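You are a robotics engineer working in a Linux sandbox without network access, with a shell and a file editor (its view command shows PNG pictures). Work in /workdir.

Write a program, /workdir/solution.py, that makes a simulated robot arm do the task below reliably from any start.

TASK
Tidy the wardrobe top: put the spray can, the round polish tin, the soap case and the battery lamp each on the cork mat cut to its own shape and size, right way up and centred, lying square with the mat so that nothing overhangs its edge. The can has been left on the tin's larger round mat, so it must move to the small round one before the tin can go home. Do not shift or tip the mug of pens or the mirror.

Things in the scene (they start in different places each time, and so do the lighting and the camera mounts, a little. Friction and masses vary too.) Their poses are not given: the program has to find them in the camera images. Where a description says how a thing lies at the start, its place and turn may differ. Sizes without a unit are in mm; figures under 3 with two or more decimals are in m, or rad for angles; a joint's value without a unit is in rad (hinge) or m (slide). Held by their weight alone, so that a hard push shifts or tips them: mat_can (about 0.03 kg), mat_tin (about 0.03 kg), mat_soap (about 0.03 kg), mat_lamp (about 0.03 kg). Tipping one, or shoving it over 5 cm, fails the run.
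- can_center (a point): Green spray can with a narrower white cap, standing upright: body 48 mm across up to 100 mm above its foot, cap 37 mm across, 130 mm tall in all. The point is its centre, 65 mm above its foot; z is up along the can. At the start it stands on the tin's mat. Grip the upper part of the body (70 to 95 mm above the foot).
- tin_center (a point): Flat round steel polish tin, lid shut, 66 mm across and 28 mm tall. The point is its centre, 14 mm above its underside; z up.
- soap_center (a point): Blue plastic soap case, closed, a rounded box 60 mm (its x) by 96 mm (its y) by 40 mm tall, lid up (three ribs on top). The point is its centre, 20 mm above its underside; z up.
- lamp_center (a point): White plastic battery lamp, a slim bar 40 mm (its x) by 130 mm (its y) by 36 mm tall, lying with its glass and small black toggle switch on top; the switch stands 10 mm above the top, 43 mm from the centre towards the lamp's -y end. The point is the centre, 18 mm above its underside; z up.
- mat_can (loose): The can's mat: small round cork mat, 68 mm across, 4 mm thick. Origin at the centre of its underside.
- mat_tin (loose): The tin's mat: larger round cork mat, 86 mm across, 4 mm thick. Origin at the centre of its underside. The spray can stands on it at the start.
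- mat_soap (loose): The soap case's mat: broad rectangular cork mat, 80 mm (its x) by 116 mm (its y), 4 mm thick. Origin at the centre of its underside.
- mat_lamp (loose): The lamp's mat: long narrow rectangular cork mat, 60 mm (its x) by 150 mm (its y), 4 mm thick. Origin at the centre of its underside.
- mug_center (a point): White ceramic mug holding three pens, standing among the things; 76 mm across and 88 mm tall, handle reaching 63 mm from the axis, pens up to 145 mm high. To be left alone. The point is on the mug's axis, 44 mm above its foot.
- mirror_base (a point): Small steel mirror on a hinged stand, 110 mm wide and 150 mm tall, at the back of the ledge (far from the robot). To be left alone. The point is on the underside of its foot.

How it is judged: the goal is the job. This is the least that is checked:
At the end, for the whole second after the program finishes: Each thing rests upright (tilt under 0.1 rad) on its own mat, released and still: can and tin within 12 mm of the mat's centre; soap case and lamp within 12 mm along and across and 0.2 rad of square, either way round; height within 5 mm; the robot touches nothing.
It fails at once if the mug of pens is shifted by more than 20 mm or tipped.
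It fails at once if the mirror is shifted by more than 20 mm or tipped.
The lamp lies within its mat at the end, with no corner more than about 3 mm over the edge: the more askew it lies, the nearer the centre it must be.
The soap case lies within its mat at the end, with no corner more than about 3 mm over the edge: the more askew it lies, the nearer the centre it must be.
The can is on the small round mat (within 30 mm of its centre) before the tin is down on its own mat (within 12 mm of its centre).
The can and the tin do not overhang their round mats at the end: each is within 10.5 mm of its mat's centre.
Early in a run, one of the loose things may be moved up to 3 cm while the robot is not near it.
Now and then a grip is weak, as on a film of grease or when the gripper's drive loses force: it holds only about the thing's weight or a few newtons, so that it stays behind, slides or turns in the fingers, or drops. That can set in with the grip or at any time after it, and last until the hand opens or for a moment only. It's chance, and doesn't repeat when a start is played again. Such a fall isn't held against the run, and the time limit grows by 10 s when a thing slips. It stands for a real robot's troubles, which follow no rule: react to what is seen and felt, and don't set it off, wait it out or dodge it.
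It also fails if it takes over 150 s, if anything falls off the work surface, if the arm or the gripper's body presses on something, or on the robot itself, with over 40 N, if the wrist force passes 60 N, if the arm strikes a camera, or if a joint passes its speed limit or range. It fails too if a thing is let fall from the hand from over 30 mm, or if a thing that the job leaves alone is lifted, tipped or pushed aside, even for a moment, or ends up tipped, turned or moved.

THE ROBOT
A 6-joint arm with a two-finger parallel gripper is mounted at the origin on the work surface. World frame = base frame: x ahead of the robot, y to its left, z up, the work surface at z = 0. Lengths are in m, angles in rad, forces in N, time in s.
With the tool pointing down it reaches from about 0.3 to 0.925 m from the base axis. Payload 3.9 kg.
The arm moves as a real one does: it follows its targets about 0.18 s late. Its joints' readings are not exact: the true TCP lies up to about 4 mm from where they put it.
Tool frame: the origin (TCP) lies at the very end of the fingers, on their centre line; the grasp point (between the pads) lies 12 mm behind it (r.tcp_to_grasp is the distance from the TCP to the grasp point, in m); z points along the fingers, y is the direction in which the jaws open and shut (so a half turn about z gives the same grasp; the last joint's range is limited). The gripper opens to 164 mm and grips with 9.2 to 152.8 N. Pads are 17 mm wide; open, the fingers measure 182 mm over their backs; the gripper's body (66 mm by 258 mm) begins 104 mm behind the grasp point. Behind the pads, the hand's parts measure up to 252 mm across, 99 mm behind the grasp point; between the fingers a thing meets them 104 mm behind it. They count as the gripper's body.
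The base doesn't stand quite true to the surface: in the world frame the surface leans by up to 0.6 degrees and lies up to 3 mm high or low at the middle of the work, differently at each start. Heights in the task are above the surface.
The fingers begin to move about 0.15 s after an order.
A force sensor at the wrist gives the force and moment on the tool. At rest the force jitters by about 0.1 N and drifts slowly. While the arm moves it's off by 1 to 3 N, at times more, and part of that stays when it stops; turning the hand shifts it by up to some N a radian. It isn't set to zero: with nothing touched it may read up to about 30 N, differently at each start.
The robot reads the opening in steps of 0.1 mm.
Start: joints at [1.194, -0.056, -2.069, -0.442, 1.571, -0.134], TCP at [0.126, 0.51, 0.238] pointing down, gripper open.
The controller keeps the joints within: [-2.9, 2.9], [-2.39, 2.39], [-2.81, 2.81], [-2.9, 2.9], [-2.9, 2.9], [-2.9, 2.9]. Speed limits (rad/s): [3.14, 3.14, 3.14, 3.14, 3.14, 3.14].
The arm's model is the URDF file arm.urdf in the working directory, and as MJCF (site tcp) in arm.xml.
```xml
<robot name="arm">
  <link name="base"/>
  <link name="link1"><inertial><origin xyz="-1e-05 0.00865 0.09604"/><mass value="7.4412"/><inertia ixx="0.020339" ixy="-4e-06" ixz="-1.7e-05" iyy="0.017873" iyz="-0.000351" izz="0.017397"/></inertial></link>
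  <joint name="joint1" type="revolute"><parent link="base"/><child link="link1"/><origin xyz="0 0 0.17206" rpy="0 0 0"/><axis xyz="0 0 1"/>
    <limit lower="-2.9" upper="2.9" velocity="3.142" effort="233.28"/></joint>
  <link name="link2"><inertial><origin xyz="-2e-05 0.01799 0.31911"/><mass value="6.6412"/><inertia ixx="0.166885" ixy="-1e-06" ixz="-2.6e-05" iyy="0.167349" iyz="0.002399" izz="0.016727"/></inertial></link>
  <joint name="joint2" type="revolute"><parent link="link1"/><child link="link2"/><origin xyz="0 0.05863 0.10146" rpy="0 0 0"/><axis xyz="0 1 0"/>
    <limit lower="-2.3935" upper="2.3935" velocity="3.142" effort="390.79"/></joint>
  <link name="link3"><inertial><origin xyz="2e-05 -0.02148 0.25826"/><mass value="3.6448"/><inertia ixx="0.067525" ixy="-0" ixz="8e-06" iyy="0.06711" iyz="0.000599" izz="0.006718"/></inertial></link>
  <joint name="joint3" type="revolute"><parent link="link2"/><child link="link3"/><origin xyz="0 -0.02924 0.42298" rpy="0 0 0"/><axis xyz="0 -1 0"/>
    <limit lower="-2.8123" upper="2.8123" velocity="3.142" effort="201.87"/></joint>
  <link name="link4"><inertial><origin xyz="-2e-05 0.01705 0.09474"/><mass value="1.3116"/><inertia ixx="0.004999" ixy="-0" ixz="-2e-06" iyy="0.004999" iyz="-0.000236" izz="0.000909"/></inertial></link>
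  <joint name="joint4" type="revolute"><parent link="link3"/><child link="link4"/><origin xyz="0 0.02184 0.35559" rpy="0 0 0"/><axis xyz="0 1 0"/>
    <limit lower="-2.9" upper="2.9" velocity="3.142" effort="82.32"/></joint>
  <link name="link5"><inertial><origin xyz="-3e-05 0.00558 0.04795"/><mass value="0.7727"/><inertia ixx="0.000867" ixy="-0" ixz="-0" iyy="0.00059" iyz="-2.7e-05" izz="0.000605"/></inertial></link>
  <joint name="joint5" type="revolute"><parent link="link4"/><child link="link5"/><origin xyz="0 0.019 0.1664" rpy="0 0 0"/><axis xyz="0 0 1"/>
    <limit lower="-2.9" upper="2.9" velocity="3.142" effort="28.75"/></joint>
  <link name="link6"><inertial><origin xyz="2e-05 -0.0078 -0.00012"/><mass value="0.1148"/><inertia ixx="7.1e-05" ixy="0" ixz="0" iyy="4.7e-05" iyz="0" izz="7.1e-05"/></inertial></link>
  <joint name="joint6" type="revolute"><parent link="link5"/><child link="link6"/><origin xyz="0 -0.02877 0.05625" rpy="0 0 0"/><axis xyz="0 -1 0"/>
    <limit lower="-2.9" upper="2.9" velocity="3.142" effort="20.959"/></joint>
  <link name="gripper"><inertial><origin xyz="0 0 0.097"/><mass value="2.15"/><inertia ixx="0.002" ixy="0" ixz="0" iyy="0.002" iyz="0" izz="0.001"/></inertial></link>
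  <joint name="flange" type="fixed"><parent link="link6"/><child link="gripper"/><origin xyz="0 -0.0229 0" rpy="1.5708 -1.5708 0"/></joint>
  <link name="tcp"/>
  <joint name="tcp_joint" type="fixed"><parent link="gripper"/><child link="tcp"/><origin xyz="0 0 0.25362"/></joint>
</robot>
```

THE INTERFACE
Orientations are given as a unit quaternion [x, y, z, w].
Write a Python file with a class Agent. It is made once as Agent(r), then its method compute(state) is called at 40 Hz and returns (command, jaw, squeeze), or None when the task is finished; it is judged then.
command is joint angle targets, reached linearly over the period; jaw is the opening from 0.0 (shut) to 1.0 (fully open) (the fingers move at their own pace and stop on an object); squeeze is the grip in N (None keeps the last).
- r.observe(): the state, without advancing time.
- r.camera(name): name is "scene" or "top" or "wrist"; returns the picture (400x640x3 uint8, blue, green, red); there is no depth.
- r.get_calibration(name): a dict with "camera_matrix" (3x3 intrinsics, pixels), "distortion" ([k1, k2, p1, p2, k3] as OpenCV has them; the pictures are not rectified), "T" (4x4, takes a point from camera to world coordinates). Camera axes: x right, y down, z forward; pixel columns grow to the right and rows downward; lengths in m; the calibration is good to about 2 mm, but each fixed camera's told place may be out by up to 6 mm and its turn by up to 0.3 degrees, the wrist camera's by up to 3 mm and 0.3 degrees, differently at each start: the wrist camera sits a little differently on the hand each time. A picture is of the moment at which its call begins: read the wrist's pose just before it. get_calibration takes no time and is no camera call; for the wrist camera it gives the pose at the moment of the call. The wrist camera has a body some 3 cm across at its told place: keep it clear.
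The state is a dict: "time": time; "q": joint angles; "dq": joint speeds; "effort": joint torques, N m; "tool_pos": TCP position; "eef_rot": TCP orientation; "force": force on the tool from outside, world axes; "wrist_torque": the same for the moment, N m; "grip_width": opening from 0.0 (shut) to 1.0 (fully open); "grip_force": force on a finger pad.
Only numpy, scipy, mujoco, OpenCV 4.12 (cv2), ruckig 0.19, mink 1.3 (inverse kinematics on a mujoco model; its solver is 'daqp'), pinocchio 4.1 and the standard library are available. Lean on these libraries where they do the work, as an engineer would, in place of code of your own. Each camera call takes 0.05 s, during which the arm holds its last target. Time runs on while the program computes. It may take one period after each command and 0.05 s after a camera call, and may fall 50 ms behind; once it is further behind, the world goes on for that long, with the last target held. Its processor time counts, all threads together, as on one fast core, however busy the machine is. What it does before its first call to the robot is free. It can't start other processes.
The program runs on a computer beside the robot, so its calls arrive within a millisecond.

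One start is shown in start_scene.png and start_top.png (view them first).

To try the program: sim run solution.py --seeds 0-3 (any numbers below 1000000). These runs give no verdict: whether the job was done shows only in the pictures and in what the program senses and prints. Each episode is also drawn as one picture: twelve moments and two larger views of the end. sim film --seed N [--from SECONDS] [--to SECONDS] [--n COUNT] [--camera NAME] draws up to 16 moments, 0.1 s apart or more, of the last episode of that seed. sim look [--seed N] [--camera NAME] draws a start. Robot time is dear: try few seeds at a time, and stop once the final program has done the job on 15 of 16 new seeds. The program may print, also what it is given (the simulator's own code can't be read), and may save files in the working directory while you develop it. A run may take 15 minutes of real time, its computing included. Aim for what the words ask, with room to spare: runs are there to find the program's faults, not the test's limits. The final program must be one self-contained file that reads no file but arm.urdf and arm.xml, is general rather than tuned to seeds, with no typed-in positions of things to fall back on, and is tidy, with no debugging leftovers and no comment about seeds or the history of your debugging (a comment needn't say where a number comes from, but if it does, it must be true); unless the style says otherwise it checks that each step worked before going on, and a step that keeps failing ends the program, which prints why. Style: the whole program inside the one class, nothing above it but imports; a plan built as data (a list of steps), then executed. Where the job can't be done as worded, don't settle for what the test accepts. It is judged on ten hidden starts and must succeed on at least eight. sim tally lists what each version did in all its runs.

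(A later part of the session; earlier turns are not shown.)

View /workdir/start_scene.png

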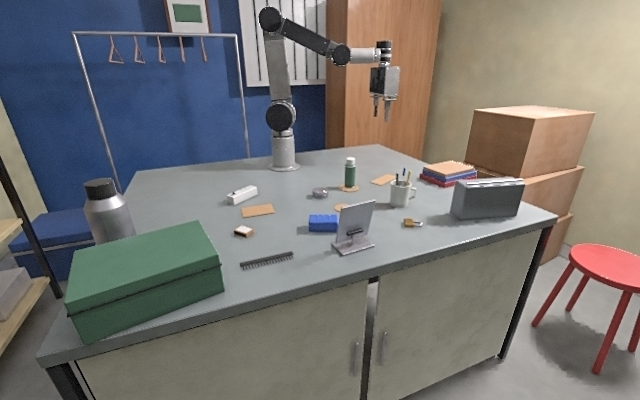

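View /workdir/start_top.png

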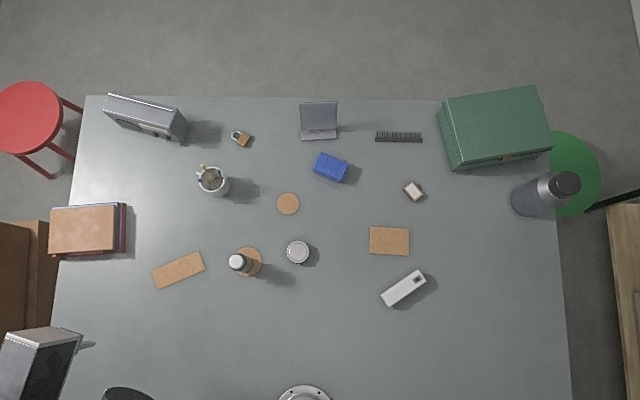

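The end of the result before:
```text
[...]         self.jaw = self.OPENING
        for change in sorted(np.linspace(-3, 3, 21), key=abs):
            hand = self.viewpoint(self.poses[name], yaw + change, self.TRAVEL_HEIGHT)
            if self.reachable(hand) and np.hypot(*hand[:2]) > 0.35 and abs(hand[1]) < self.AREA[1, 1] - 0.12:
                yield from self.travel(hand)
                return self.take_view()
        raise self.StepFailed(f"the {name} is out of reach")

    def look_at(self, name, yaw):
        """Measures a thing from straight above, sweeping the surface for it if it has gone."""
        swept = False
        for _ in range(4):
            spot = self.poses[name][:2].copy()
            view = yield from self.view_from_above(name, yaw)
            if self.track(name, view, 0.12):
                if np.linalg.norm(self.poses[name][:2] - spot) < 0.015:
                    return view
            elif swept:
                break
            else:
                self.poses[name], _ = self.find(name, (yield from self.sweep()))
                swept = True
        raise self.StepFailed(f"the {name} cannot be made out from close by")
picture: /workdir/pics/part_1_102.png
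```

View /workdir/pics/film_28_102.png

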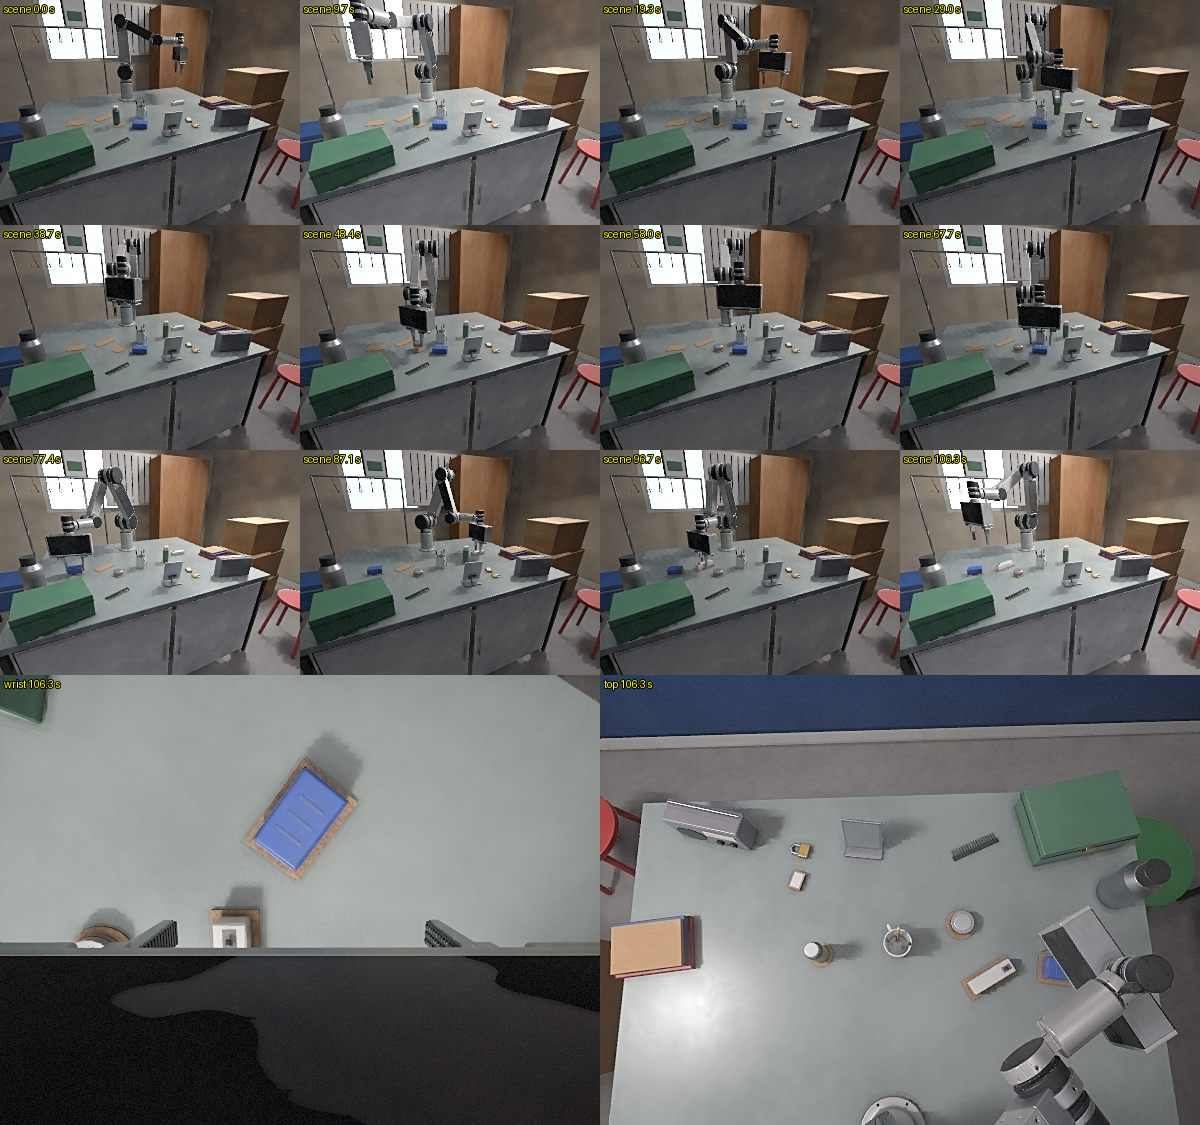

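```bash
cd /workdir; sim run solution.py --seeds 104-109 | tee dev/final_b.log | grep -v "printed:\|drawn" | sed 's/(forces.*limit)//'
```

```text
seed 104: ran (87.77 s, 3.32 s of it while the program computed)
  peaks : {'wrist_N': 26.69, 'joint_speed': 0.58}
    33.1 s: the can is on its mat to 1.5 mm
    49.4 s: the tin is on its mat to 1.9 mm
    66.5 s: the soap is on its mat to 1.2 mm
    81.6 s: the lamp is on its mat to 1.7 mm
    83.2 s: the can is on its mat to 1.4 mm
    84.5 s: the tin is on its mat to 1.7 mm
    86.4 s: the soap is on its mat to 1.2 mm
    86.4 s: all four things are on their mats
seed 105: ran (100.18 s, 3.96 s of it while the program computed)
  peaks : {'wrist_N': 21.42, 'joint_speed': 0.57}
    35.0 s: the can is on its mat to 2.5 mm
    50.7 s: the tin is on its mat to 1.9 mm
    61.9 s: lift (soap) failed: it slid or turned in the fingers
    77.8 s: the soap is on its mat to 1.2 mm
    93.7 s: the lamp is on its mat to 1.4 mm
    95.7 s: the can is on its mat to 2.7 mm
    97.1 s: the tin is on its mat to 1.8 mm
    98.8 s: the soap is on its mat to 1.3 mm
    98.8 s: all four things are on their mats
seed 106: ran (93.47 s, 3.82 s of it while the program computed)
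  peaks : {'wrist_N': 17.0, 'joint_speed': 0.61}
    37.0 s: the can is on its mat to 2.5 mm
    51.8 s: the tin is on its mat to 1.7 mm
    69.8 s: the soap is on its mat to 1.3 mm
    86.5 s: the lamp is on its mat to 1.0 mm
    87.8 s: the can is on its mat to 2.8 mm
    89.8 s: the tin is on its mat to 1.8 mm
    92.1 s: the soap is on its mat to 1.5 mm
    92.1 s: all four things are on their mats
seed 107: ran (87.39 s, 2.97 s of it while the program computed)
  peaks : {'wrist_N': 23.57, 'joint_speed': 0.57}
    32.4 s: the can is on its mat to 2.2 mm
    47.9 s: the tin is on its mat to 1.5 mm
    65.6 s: the soap is on its mat to 1.1 mm
    81.5 s: the lamp is on its mat to 1.6 mm
    82.7 s: the can is on its mat to 2.8 mm
    83.9 s: the tin is on its mat to 1.5 mm
    86.0 s: the soap is on its mat to 1.3 mm
    86.0 s: all four things are on their mats
seed 108: ran (91.87 s, 3.6 s of it while the program computed)
  peaks : {'wrist_N': 16.65, 'joint_speed': 0.58}
    36.4 s: the can is on its mat to 2.4 mm
    54.6 s: the tin is on its mat to 1.9 mm
    70.6 s: the soap is on its mat to 1.2 mm
    86.0 s: the lamp is on its mat to 1.7 mm
    87.2 s: the can is on its mat to 2.6 mm
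    89.2 s: the tin is on its mat to 1.9 mm
    90.5 s: the soap is on its mat to 1.3 mm
    90.5 s: all four things are on their mats
seed 109: ran (91.7 s, 3.55 s of it while the program computed)
  peaks : {'wrist_N': 20.64, 'joint_speed': 0.59}
    37.2 s: the can is on its mat to 3.1 mm
    52.8 s: the tin is on its mat to 1.6 mm
    70.4 s: the soap is on its mat to 1.5 mm
    85.5 s: the lamp is on its mat to 1.6 mm
    87.0 s: the can is on its mat to 3.2 mm
    88.9 s: the tin is on its mat to 1.6 mm
    90.3 s: the soap is on its mat to 1.5 mm
    90.3 s: all four things are on their mats
6 run
```

```bash
cd /workdir; sim run solution.py --seeds 110-115 | tee dev/final_c.log | grep -v "printed:\|drawn" | sed 's/(forces.*limit)//'; sim film --seed 105 --from 57.5 --to 62.5 --n 12 --camera wrist; ls pics | grep _1[01][0-9]
```

```text
seed 110: ran (96.67 s, 3.54 s of it while the program computed)
  peaks : {'wrist_N': 19.8, 'joint_speed': 0.57}
    38.9 s: the can is on its mat to 2.6 mm
    57.2 s: the tin is on its mat to 1.4 mm
    73.5 s: the soap is on its mat to 1.1 mm
    89.6 s: the lamp is on its mat to 1.3 mm
    91.3 s: the can is on its mat to 2.0 mm
    93.5 s: the tin is on its mat to 1.3 mm
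    95.3 s: the soap is on its mat to 1.1 mm
    95.3 s: all four things are on their mats
seed 111: ran (90.6 s, 3.57 s of it while the program computed)
  peaks : {'wrist_N': 17.65, 'joint_speed': 0.57}
    33.7 s: the can is on its mat to 2.5 mm
    48.7 s: the tin is on its mat to 1.5 mm
    67.6 s: the soap is on its mat to 1.1 mm
    84.3 s: the lamp is on its mat to 1.3 mm
    86.2 s: the can is on its mat to 2.3 mm
    87.5 s: the tin is on its mat to 1.5 mm
    89.2 s: the soap is on its mat to 1.1 mm
    89.2 s: all four things are on their mats
seed 112: ran (87.4 s, 3.42 s of it while the program computed)
  peaks : {'wrist_N': 21.45, 'joint_speed': 0.57}
    33.2 s: the can is on its mat to 2.2 mm
    49.1 s: the tin is on its mat to 1.4 mm
    66.0 s: the soap is on its mat to 2.4 mm
    82.1 s: the lamp is on its mat to 1.4 mm
    83.4 s: the can is on its mat to 2.3 mm
    84.7 s: the tin is on its mat to 1.5 mm
    86.0 s: the soap is on its mat to 2.4 mm
    86.0 s: all four things are on their mats
seed 113: ran (97.39 s, 3.17 s of it while the program computed)
  peaks : {'wrist_N': 16.6, 'joint_speed': 0.57}
    37.9 s: the can is on its mat to 2.6 mm
    54.1 s: the tin is on its mat to 1.8 mm
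    73.5 s: the soap is on its mat to 1.2 mm
    90.0 s: the lamp is on its mat to 1.9 mm
    91.7 s: the can is on its mat to 2.9 mm
    93.7 s: the tin is on its mat to 1.9 mm
    96.0 s: the soap is on its mat to 1.2 mm
    96.0 s: all four things are on their mats
seed 114: ran (94.77 s, 3.82 s of it while the program computed)
  peaks : {'wrist_N': 18.29, 'joint_speed': 0.57}
    37.1 s: the can is on its mat to 1.6 mm
    52.3 s: the tin is on its mat to 1.8 mm
    71.2 s: the soap is on its mat to 1.4 mm
    88.4 s: the lamp is on its mat to 1.5 mm
    90.1 s: the can is on its mat to 1.5 mm
    91.6 s: the tin is on its mat to 1.8 mm
    93.4 s: the soap is on its mat to 1.6 mm
    93.4 s: all four things are on their mats
seed 115: ran (91.37 s, 3.52 s of it while the program computed)
  peaks : {'wrist_N': 22.15, 'joint_speed': 0.61}
    36.5 s: the can is on its mat to 2.0 mm
    51.5 s: the tin is on its mat to 0.9 mm
    68.8 s: the soap is on its mat to 1.2 mm
    86.4 s: the lamp is on its mat to 1.8 mm
    87.5 s: the can is on its mat to 1.6 mm
    88.9 s: the tin is on its mat to 0.9 mm
    90.0 s: the soap is on its mat to 1.3 mm
    90.0 s: all four things are on their mats
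6 run
picture: /workdir/pics/part_2_105.png
film_28_100.png
film_28_101.png
film_28_102.png
film_28_103.png
film_34_104.png
film_34_105.png
film_34_106.png
film_34_107.png
film_34_108.png
film_34_109.png
film_40_110.png
film_40_111.png
film_40_112.png
film_40_113.png
film_40_114.png
film_40_115.png
part_1_102.png
part_2_105.png
```

```bash
cd /workdir; python3 - <<'E'
import cv2,numpy as np,glob,subprocess
C=[]
for s in range(100,116):
    f=subprocess.run(['sim','look','--seed',str(s),'--camera','top'],capture_output=True,text=True).stdout.split()[-1]
    a=cv2.resize(cv2.imread(f),(1280,800),interpolation=cv2.INTER_CUBIC)
    b=cv2.resize(cv2.imread(glob.glob(f'pics/film_*_{s}.png')[0])[675:,600:],(1280,800),interpolation=cv2.INTER_CUBIC)
    e=cv2.Canny(cv2.GaussianBlur(a,(0,0),1.6),50,100)>0; b[e]=b[e]*.35+np.array([0,0,255])*.65
    b=b[170:630,200:1060].copy(); cv2.putText(b,str(s),(5,450),0,1,(0,255,255),2); C.append(b)
for k in(0,1): cv2.imwrite(f'dev/end{k}.png',np.vstack([np.hstack(C[i:i+2]) for i in range(8*k,8*k+8,2)]))
E
rm -f m1.png m2.png; sim tally
```

View /workdir/dev/end0.png

View /workdir/dev/end1.png

View /workdir/pics/part_2_105.png

View /workdir/pics/part_1_102.png

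```text
version 1, dev/survey.py: 1 runs, on seeds 0; peak wrist force 2 N, highest fall 0 mm, largest shift of a thing to be left alone 0 mm
version 2, dev/sweep.py: 10 runs, on seeds 0-9; peak wrist force 4 N, highest fall 0 mm, largest shift of a thing to be left alone 0 mm
version 3, dev/logged.py: 2 runs, on seeds 0-1; peak wrist force 24 N, highest fall 0 mm, largest shift of a thing to be left alone 0 mm
version 4, dev/logged.py: 4 runs, on seeds 1-4; peak wrist force 25 N, highest fall 0 mm, largest shift of a thing to be left alone 0 mm
version 5, dev/logged.py: 2 runs, on seeds 4-5; peak wrist force 21 N, highest fall 29 mm, largest shift of a thing to be left alone 0 mm
version 6, dev/logged.py: 1 runs, on seeds 4; peak wrist force 19 N, highest fall 13 mm, largest shift of a thing to be left alone 0 mm
version 7, dev/logged.py: 4 runs, on seeds 6-9; peak wrist force 25 N, highest fall 0 mm, largest shift of a thing to be left alone 0 mm
version 8, solution.py as it stands: 16 runs, on seeds 100-115; peak wrist force 27 N, highest fall 0 mm, largest shift of a thing to be left alone 0 mm
```

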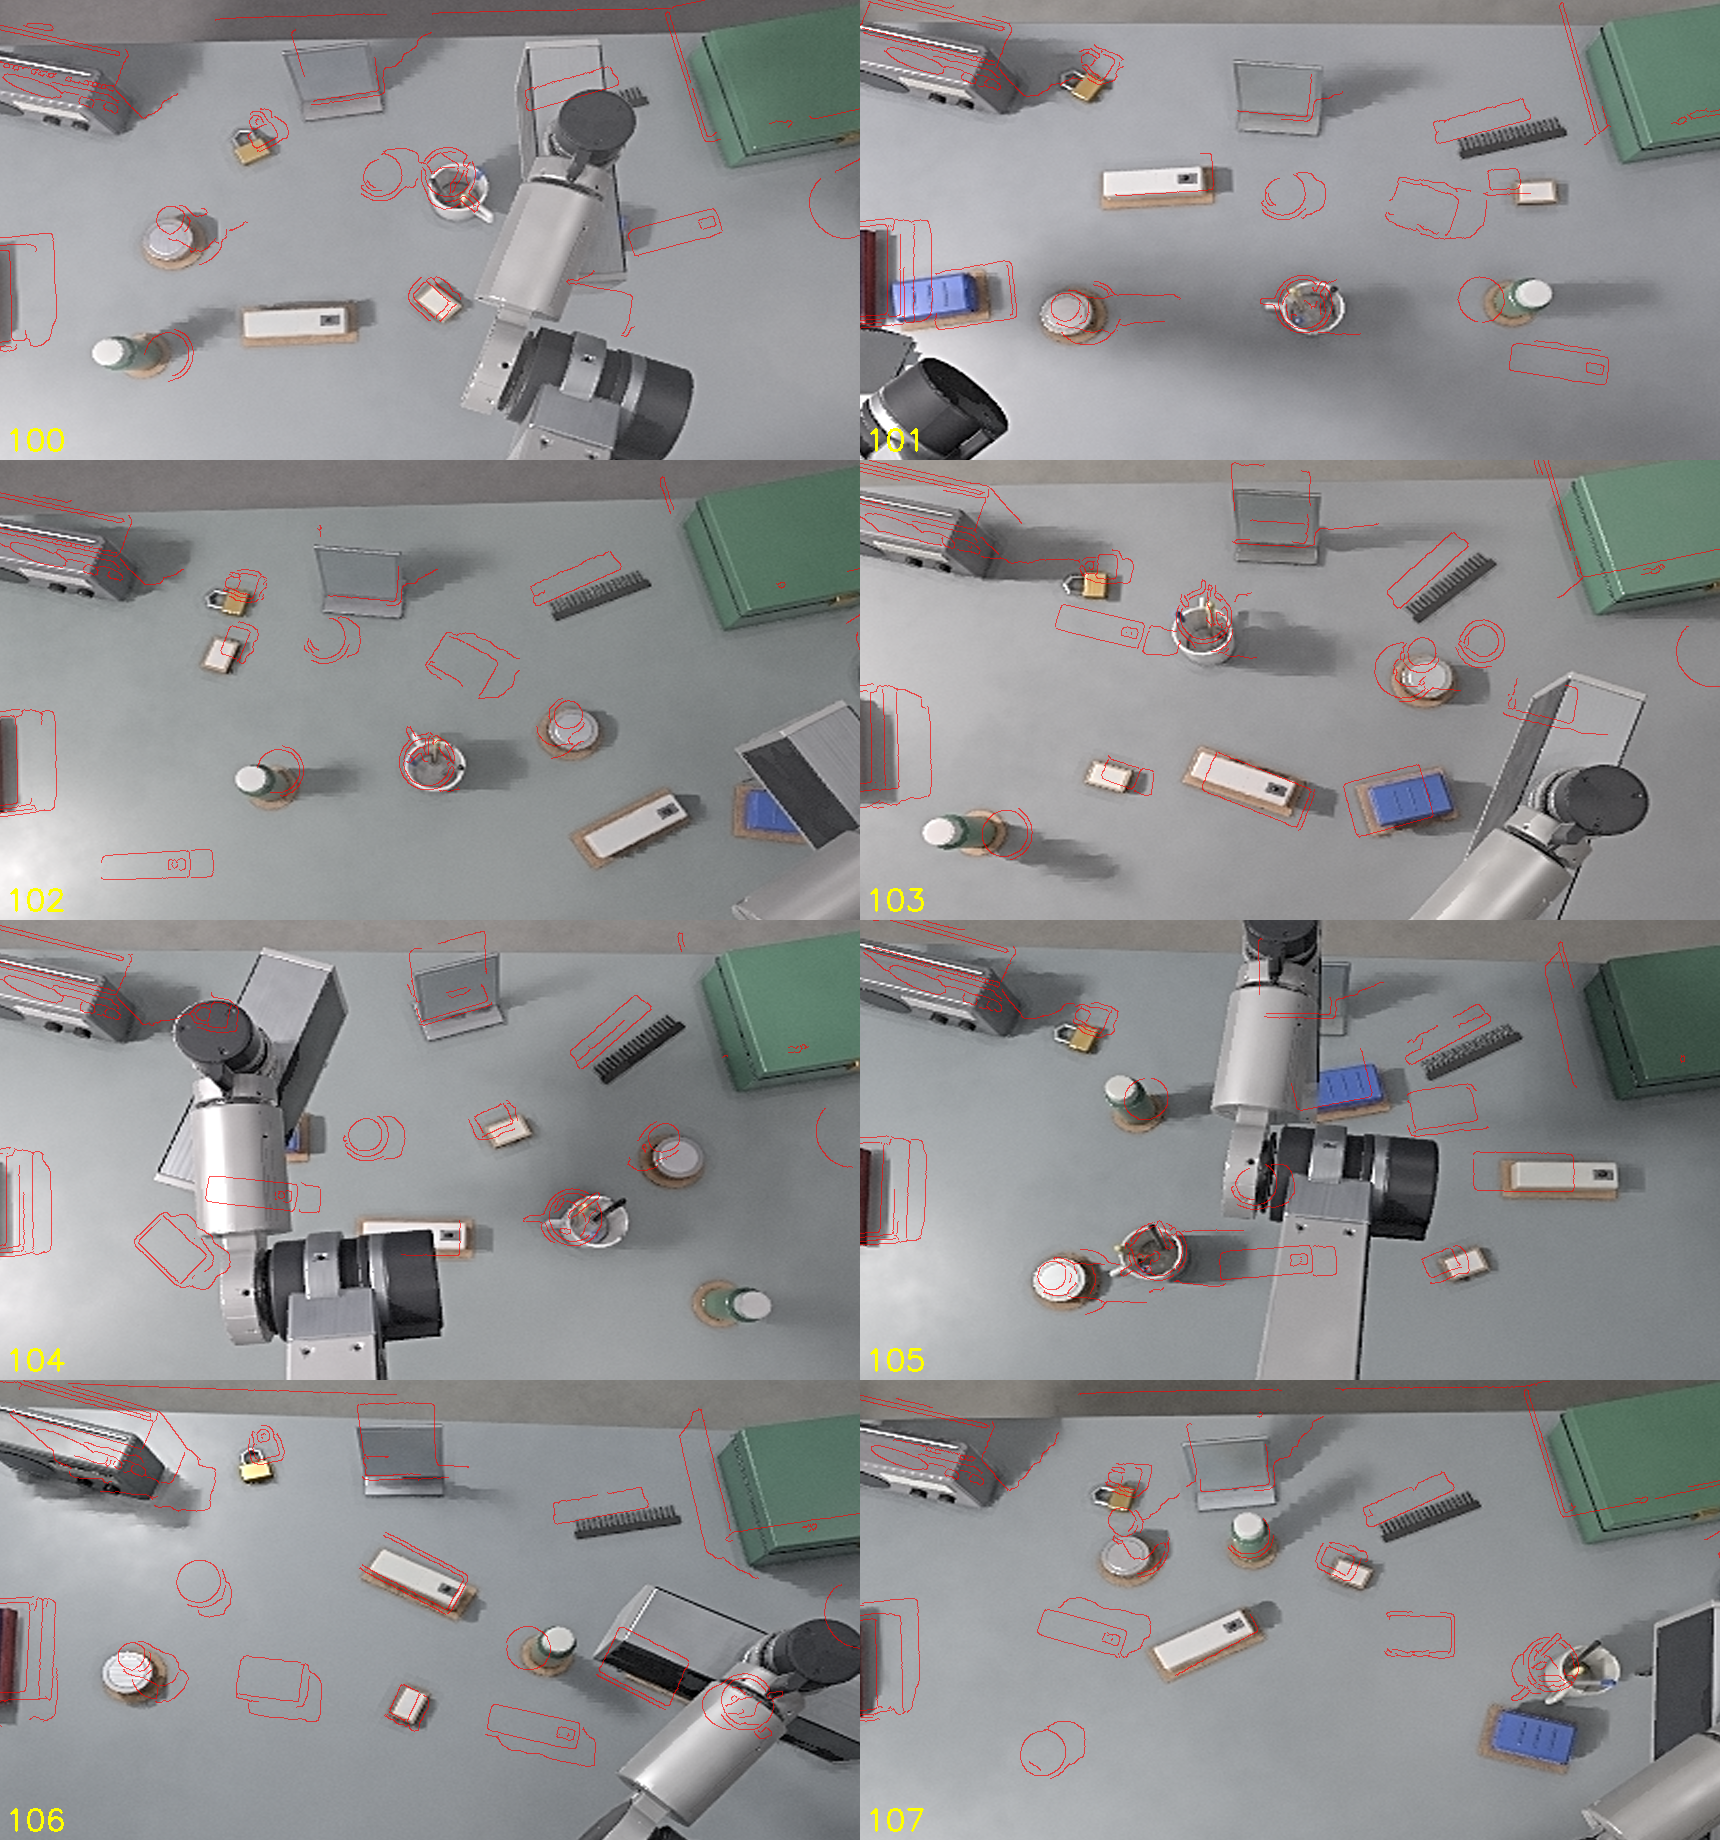

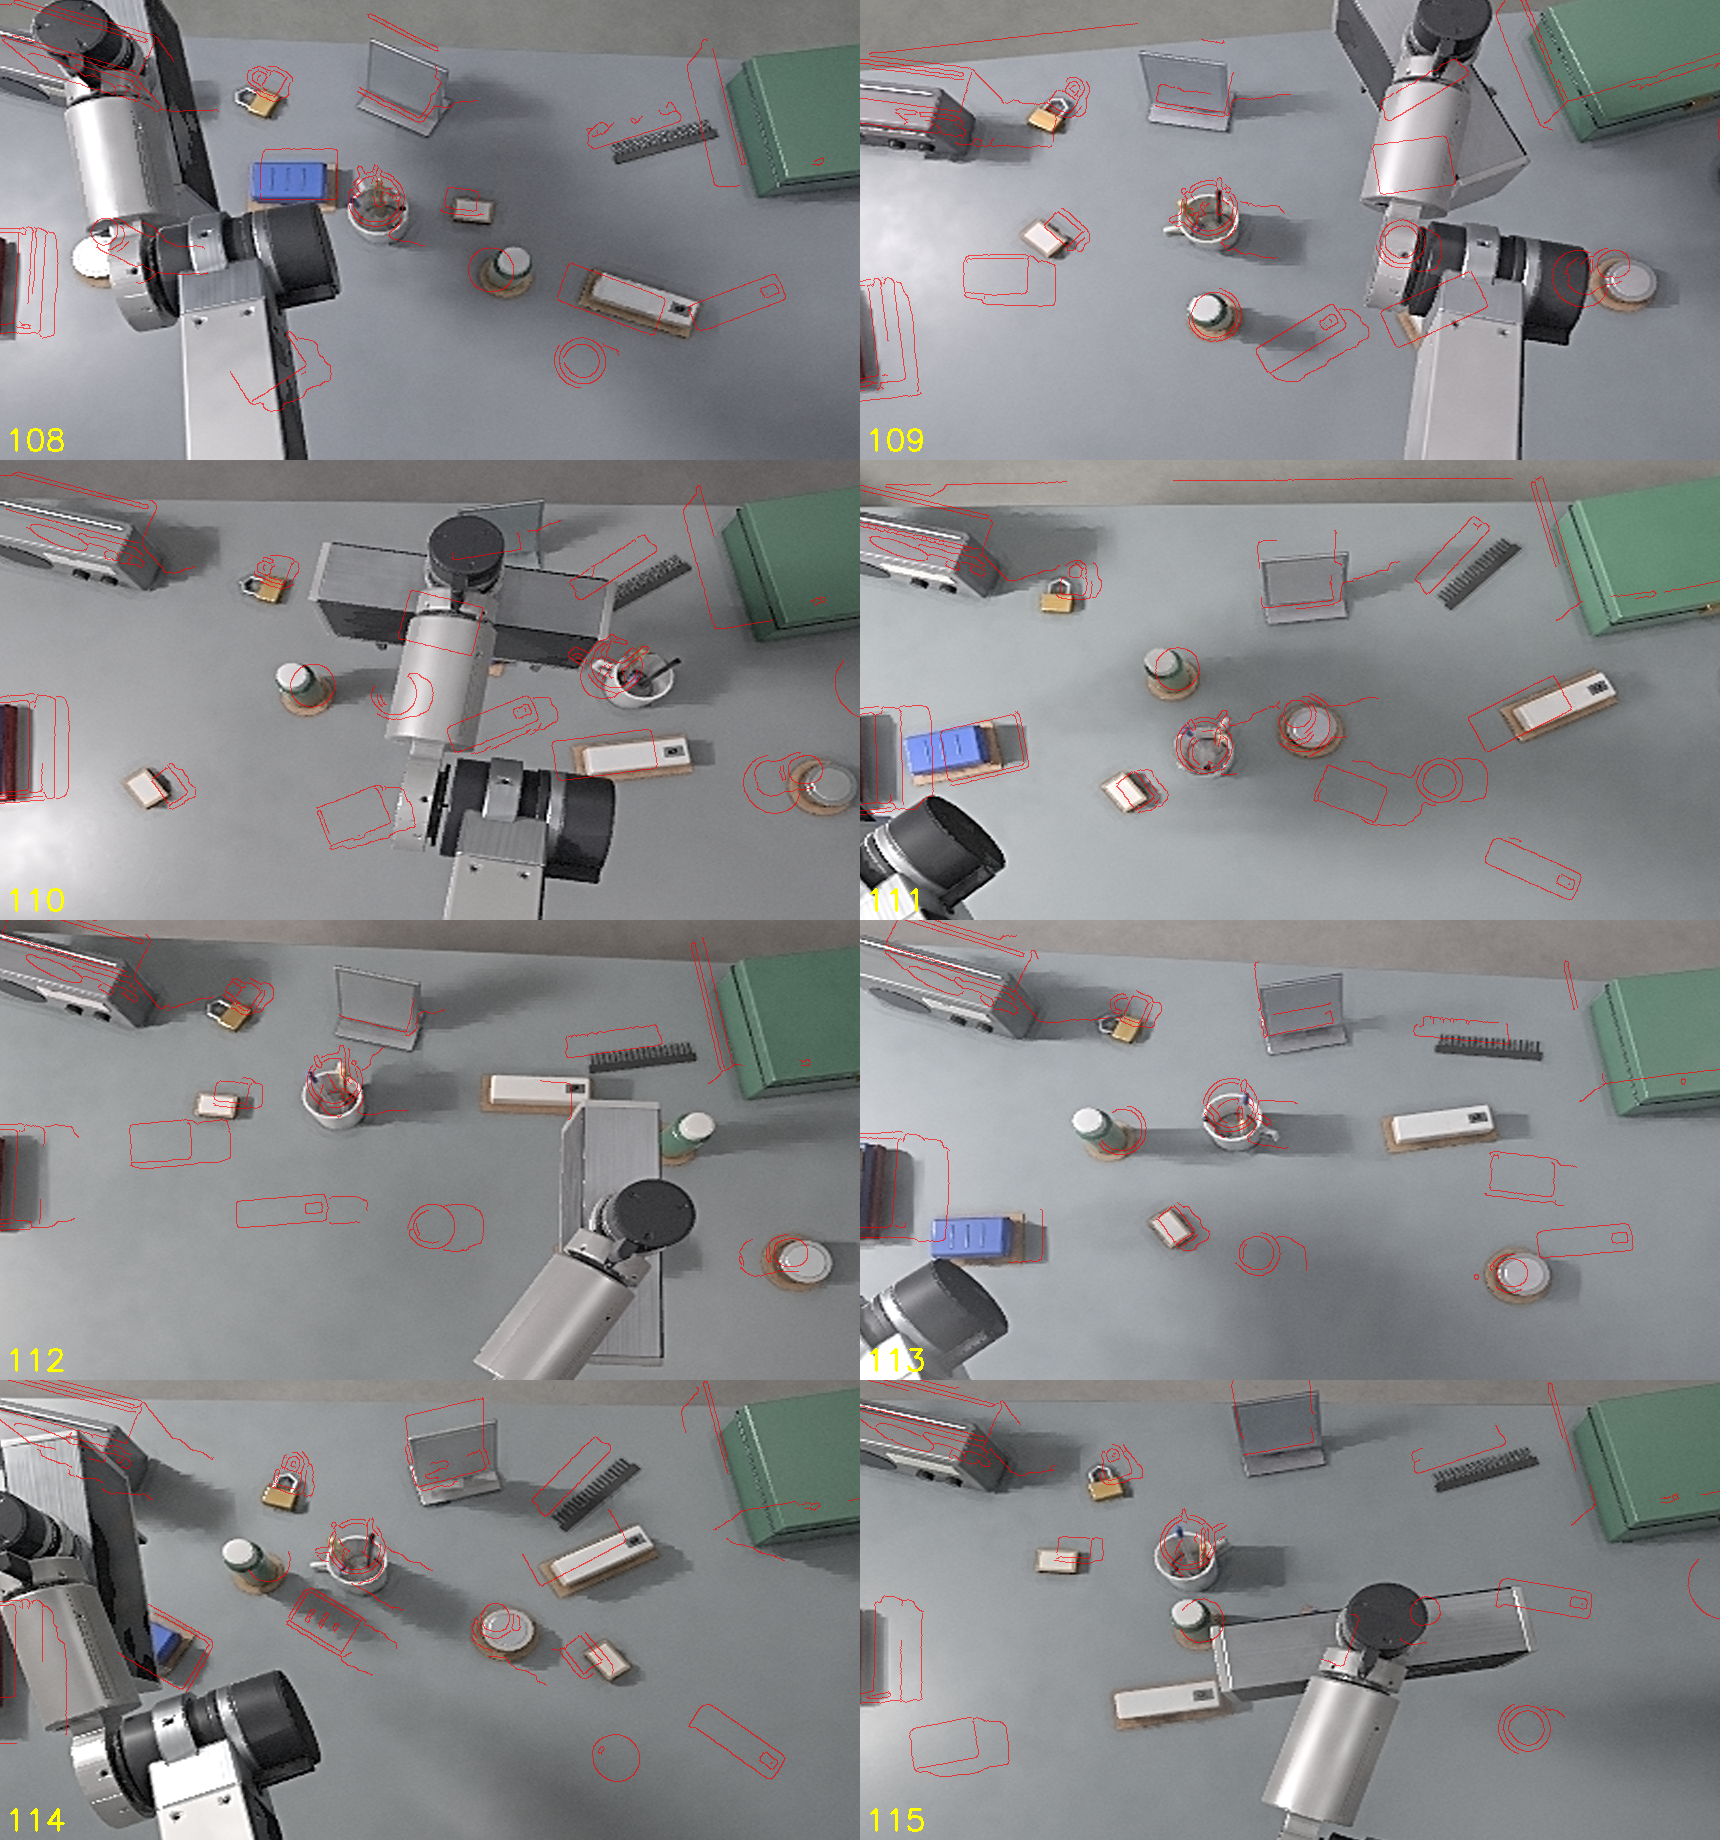

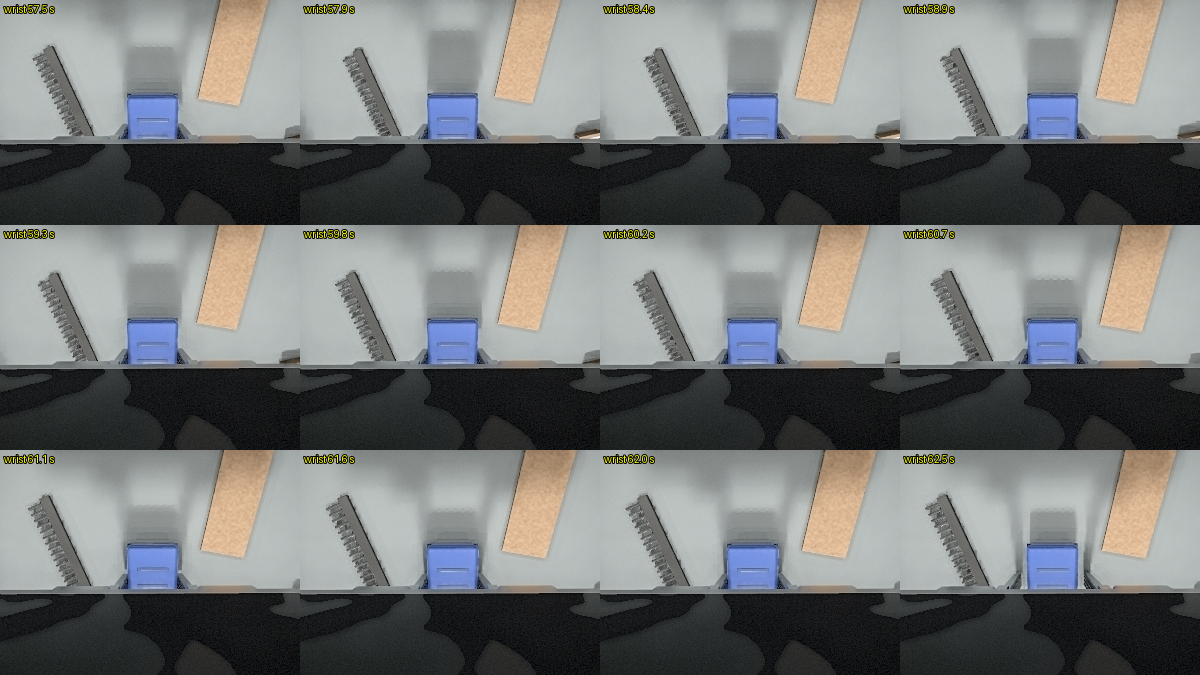

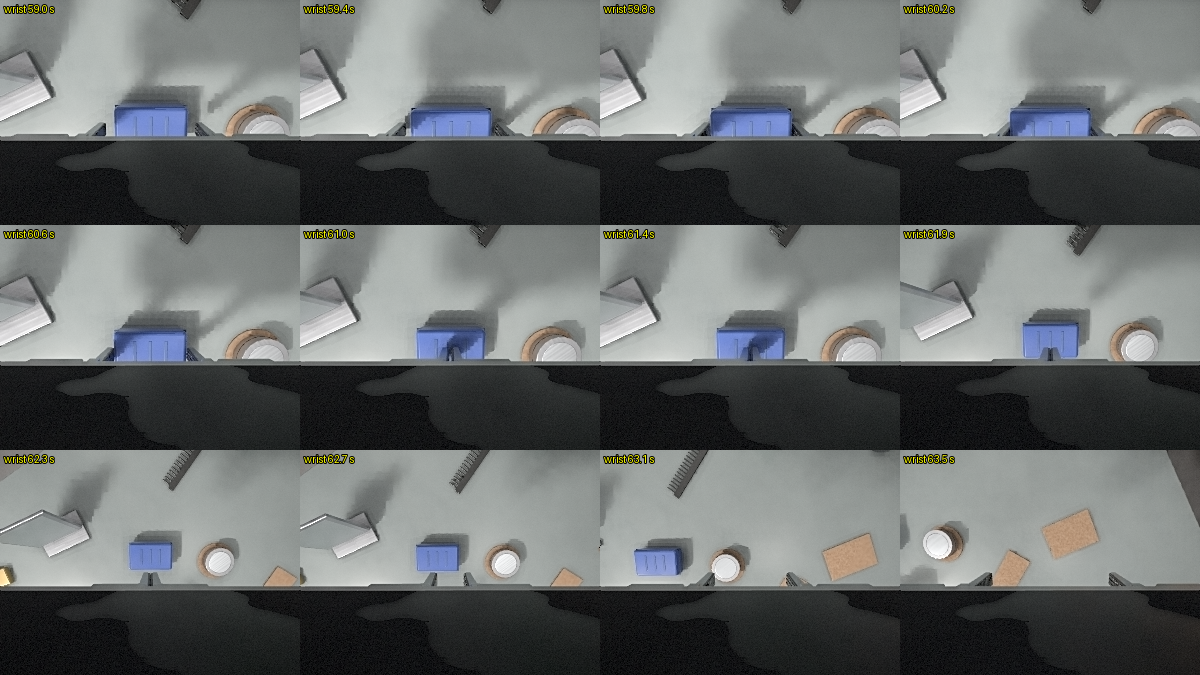

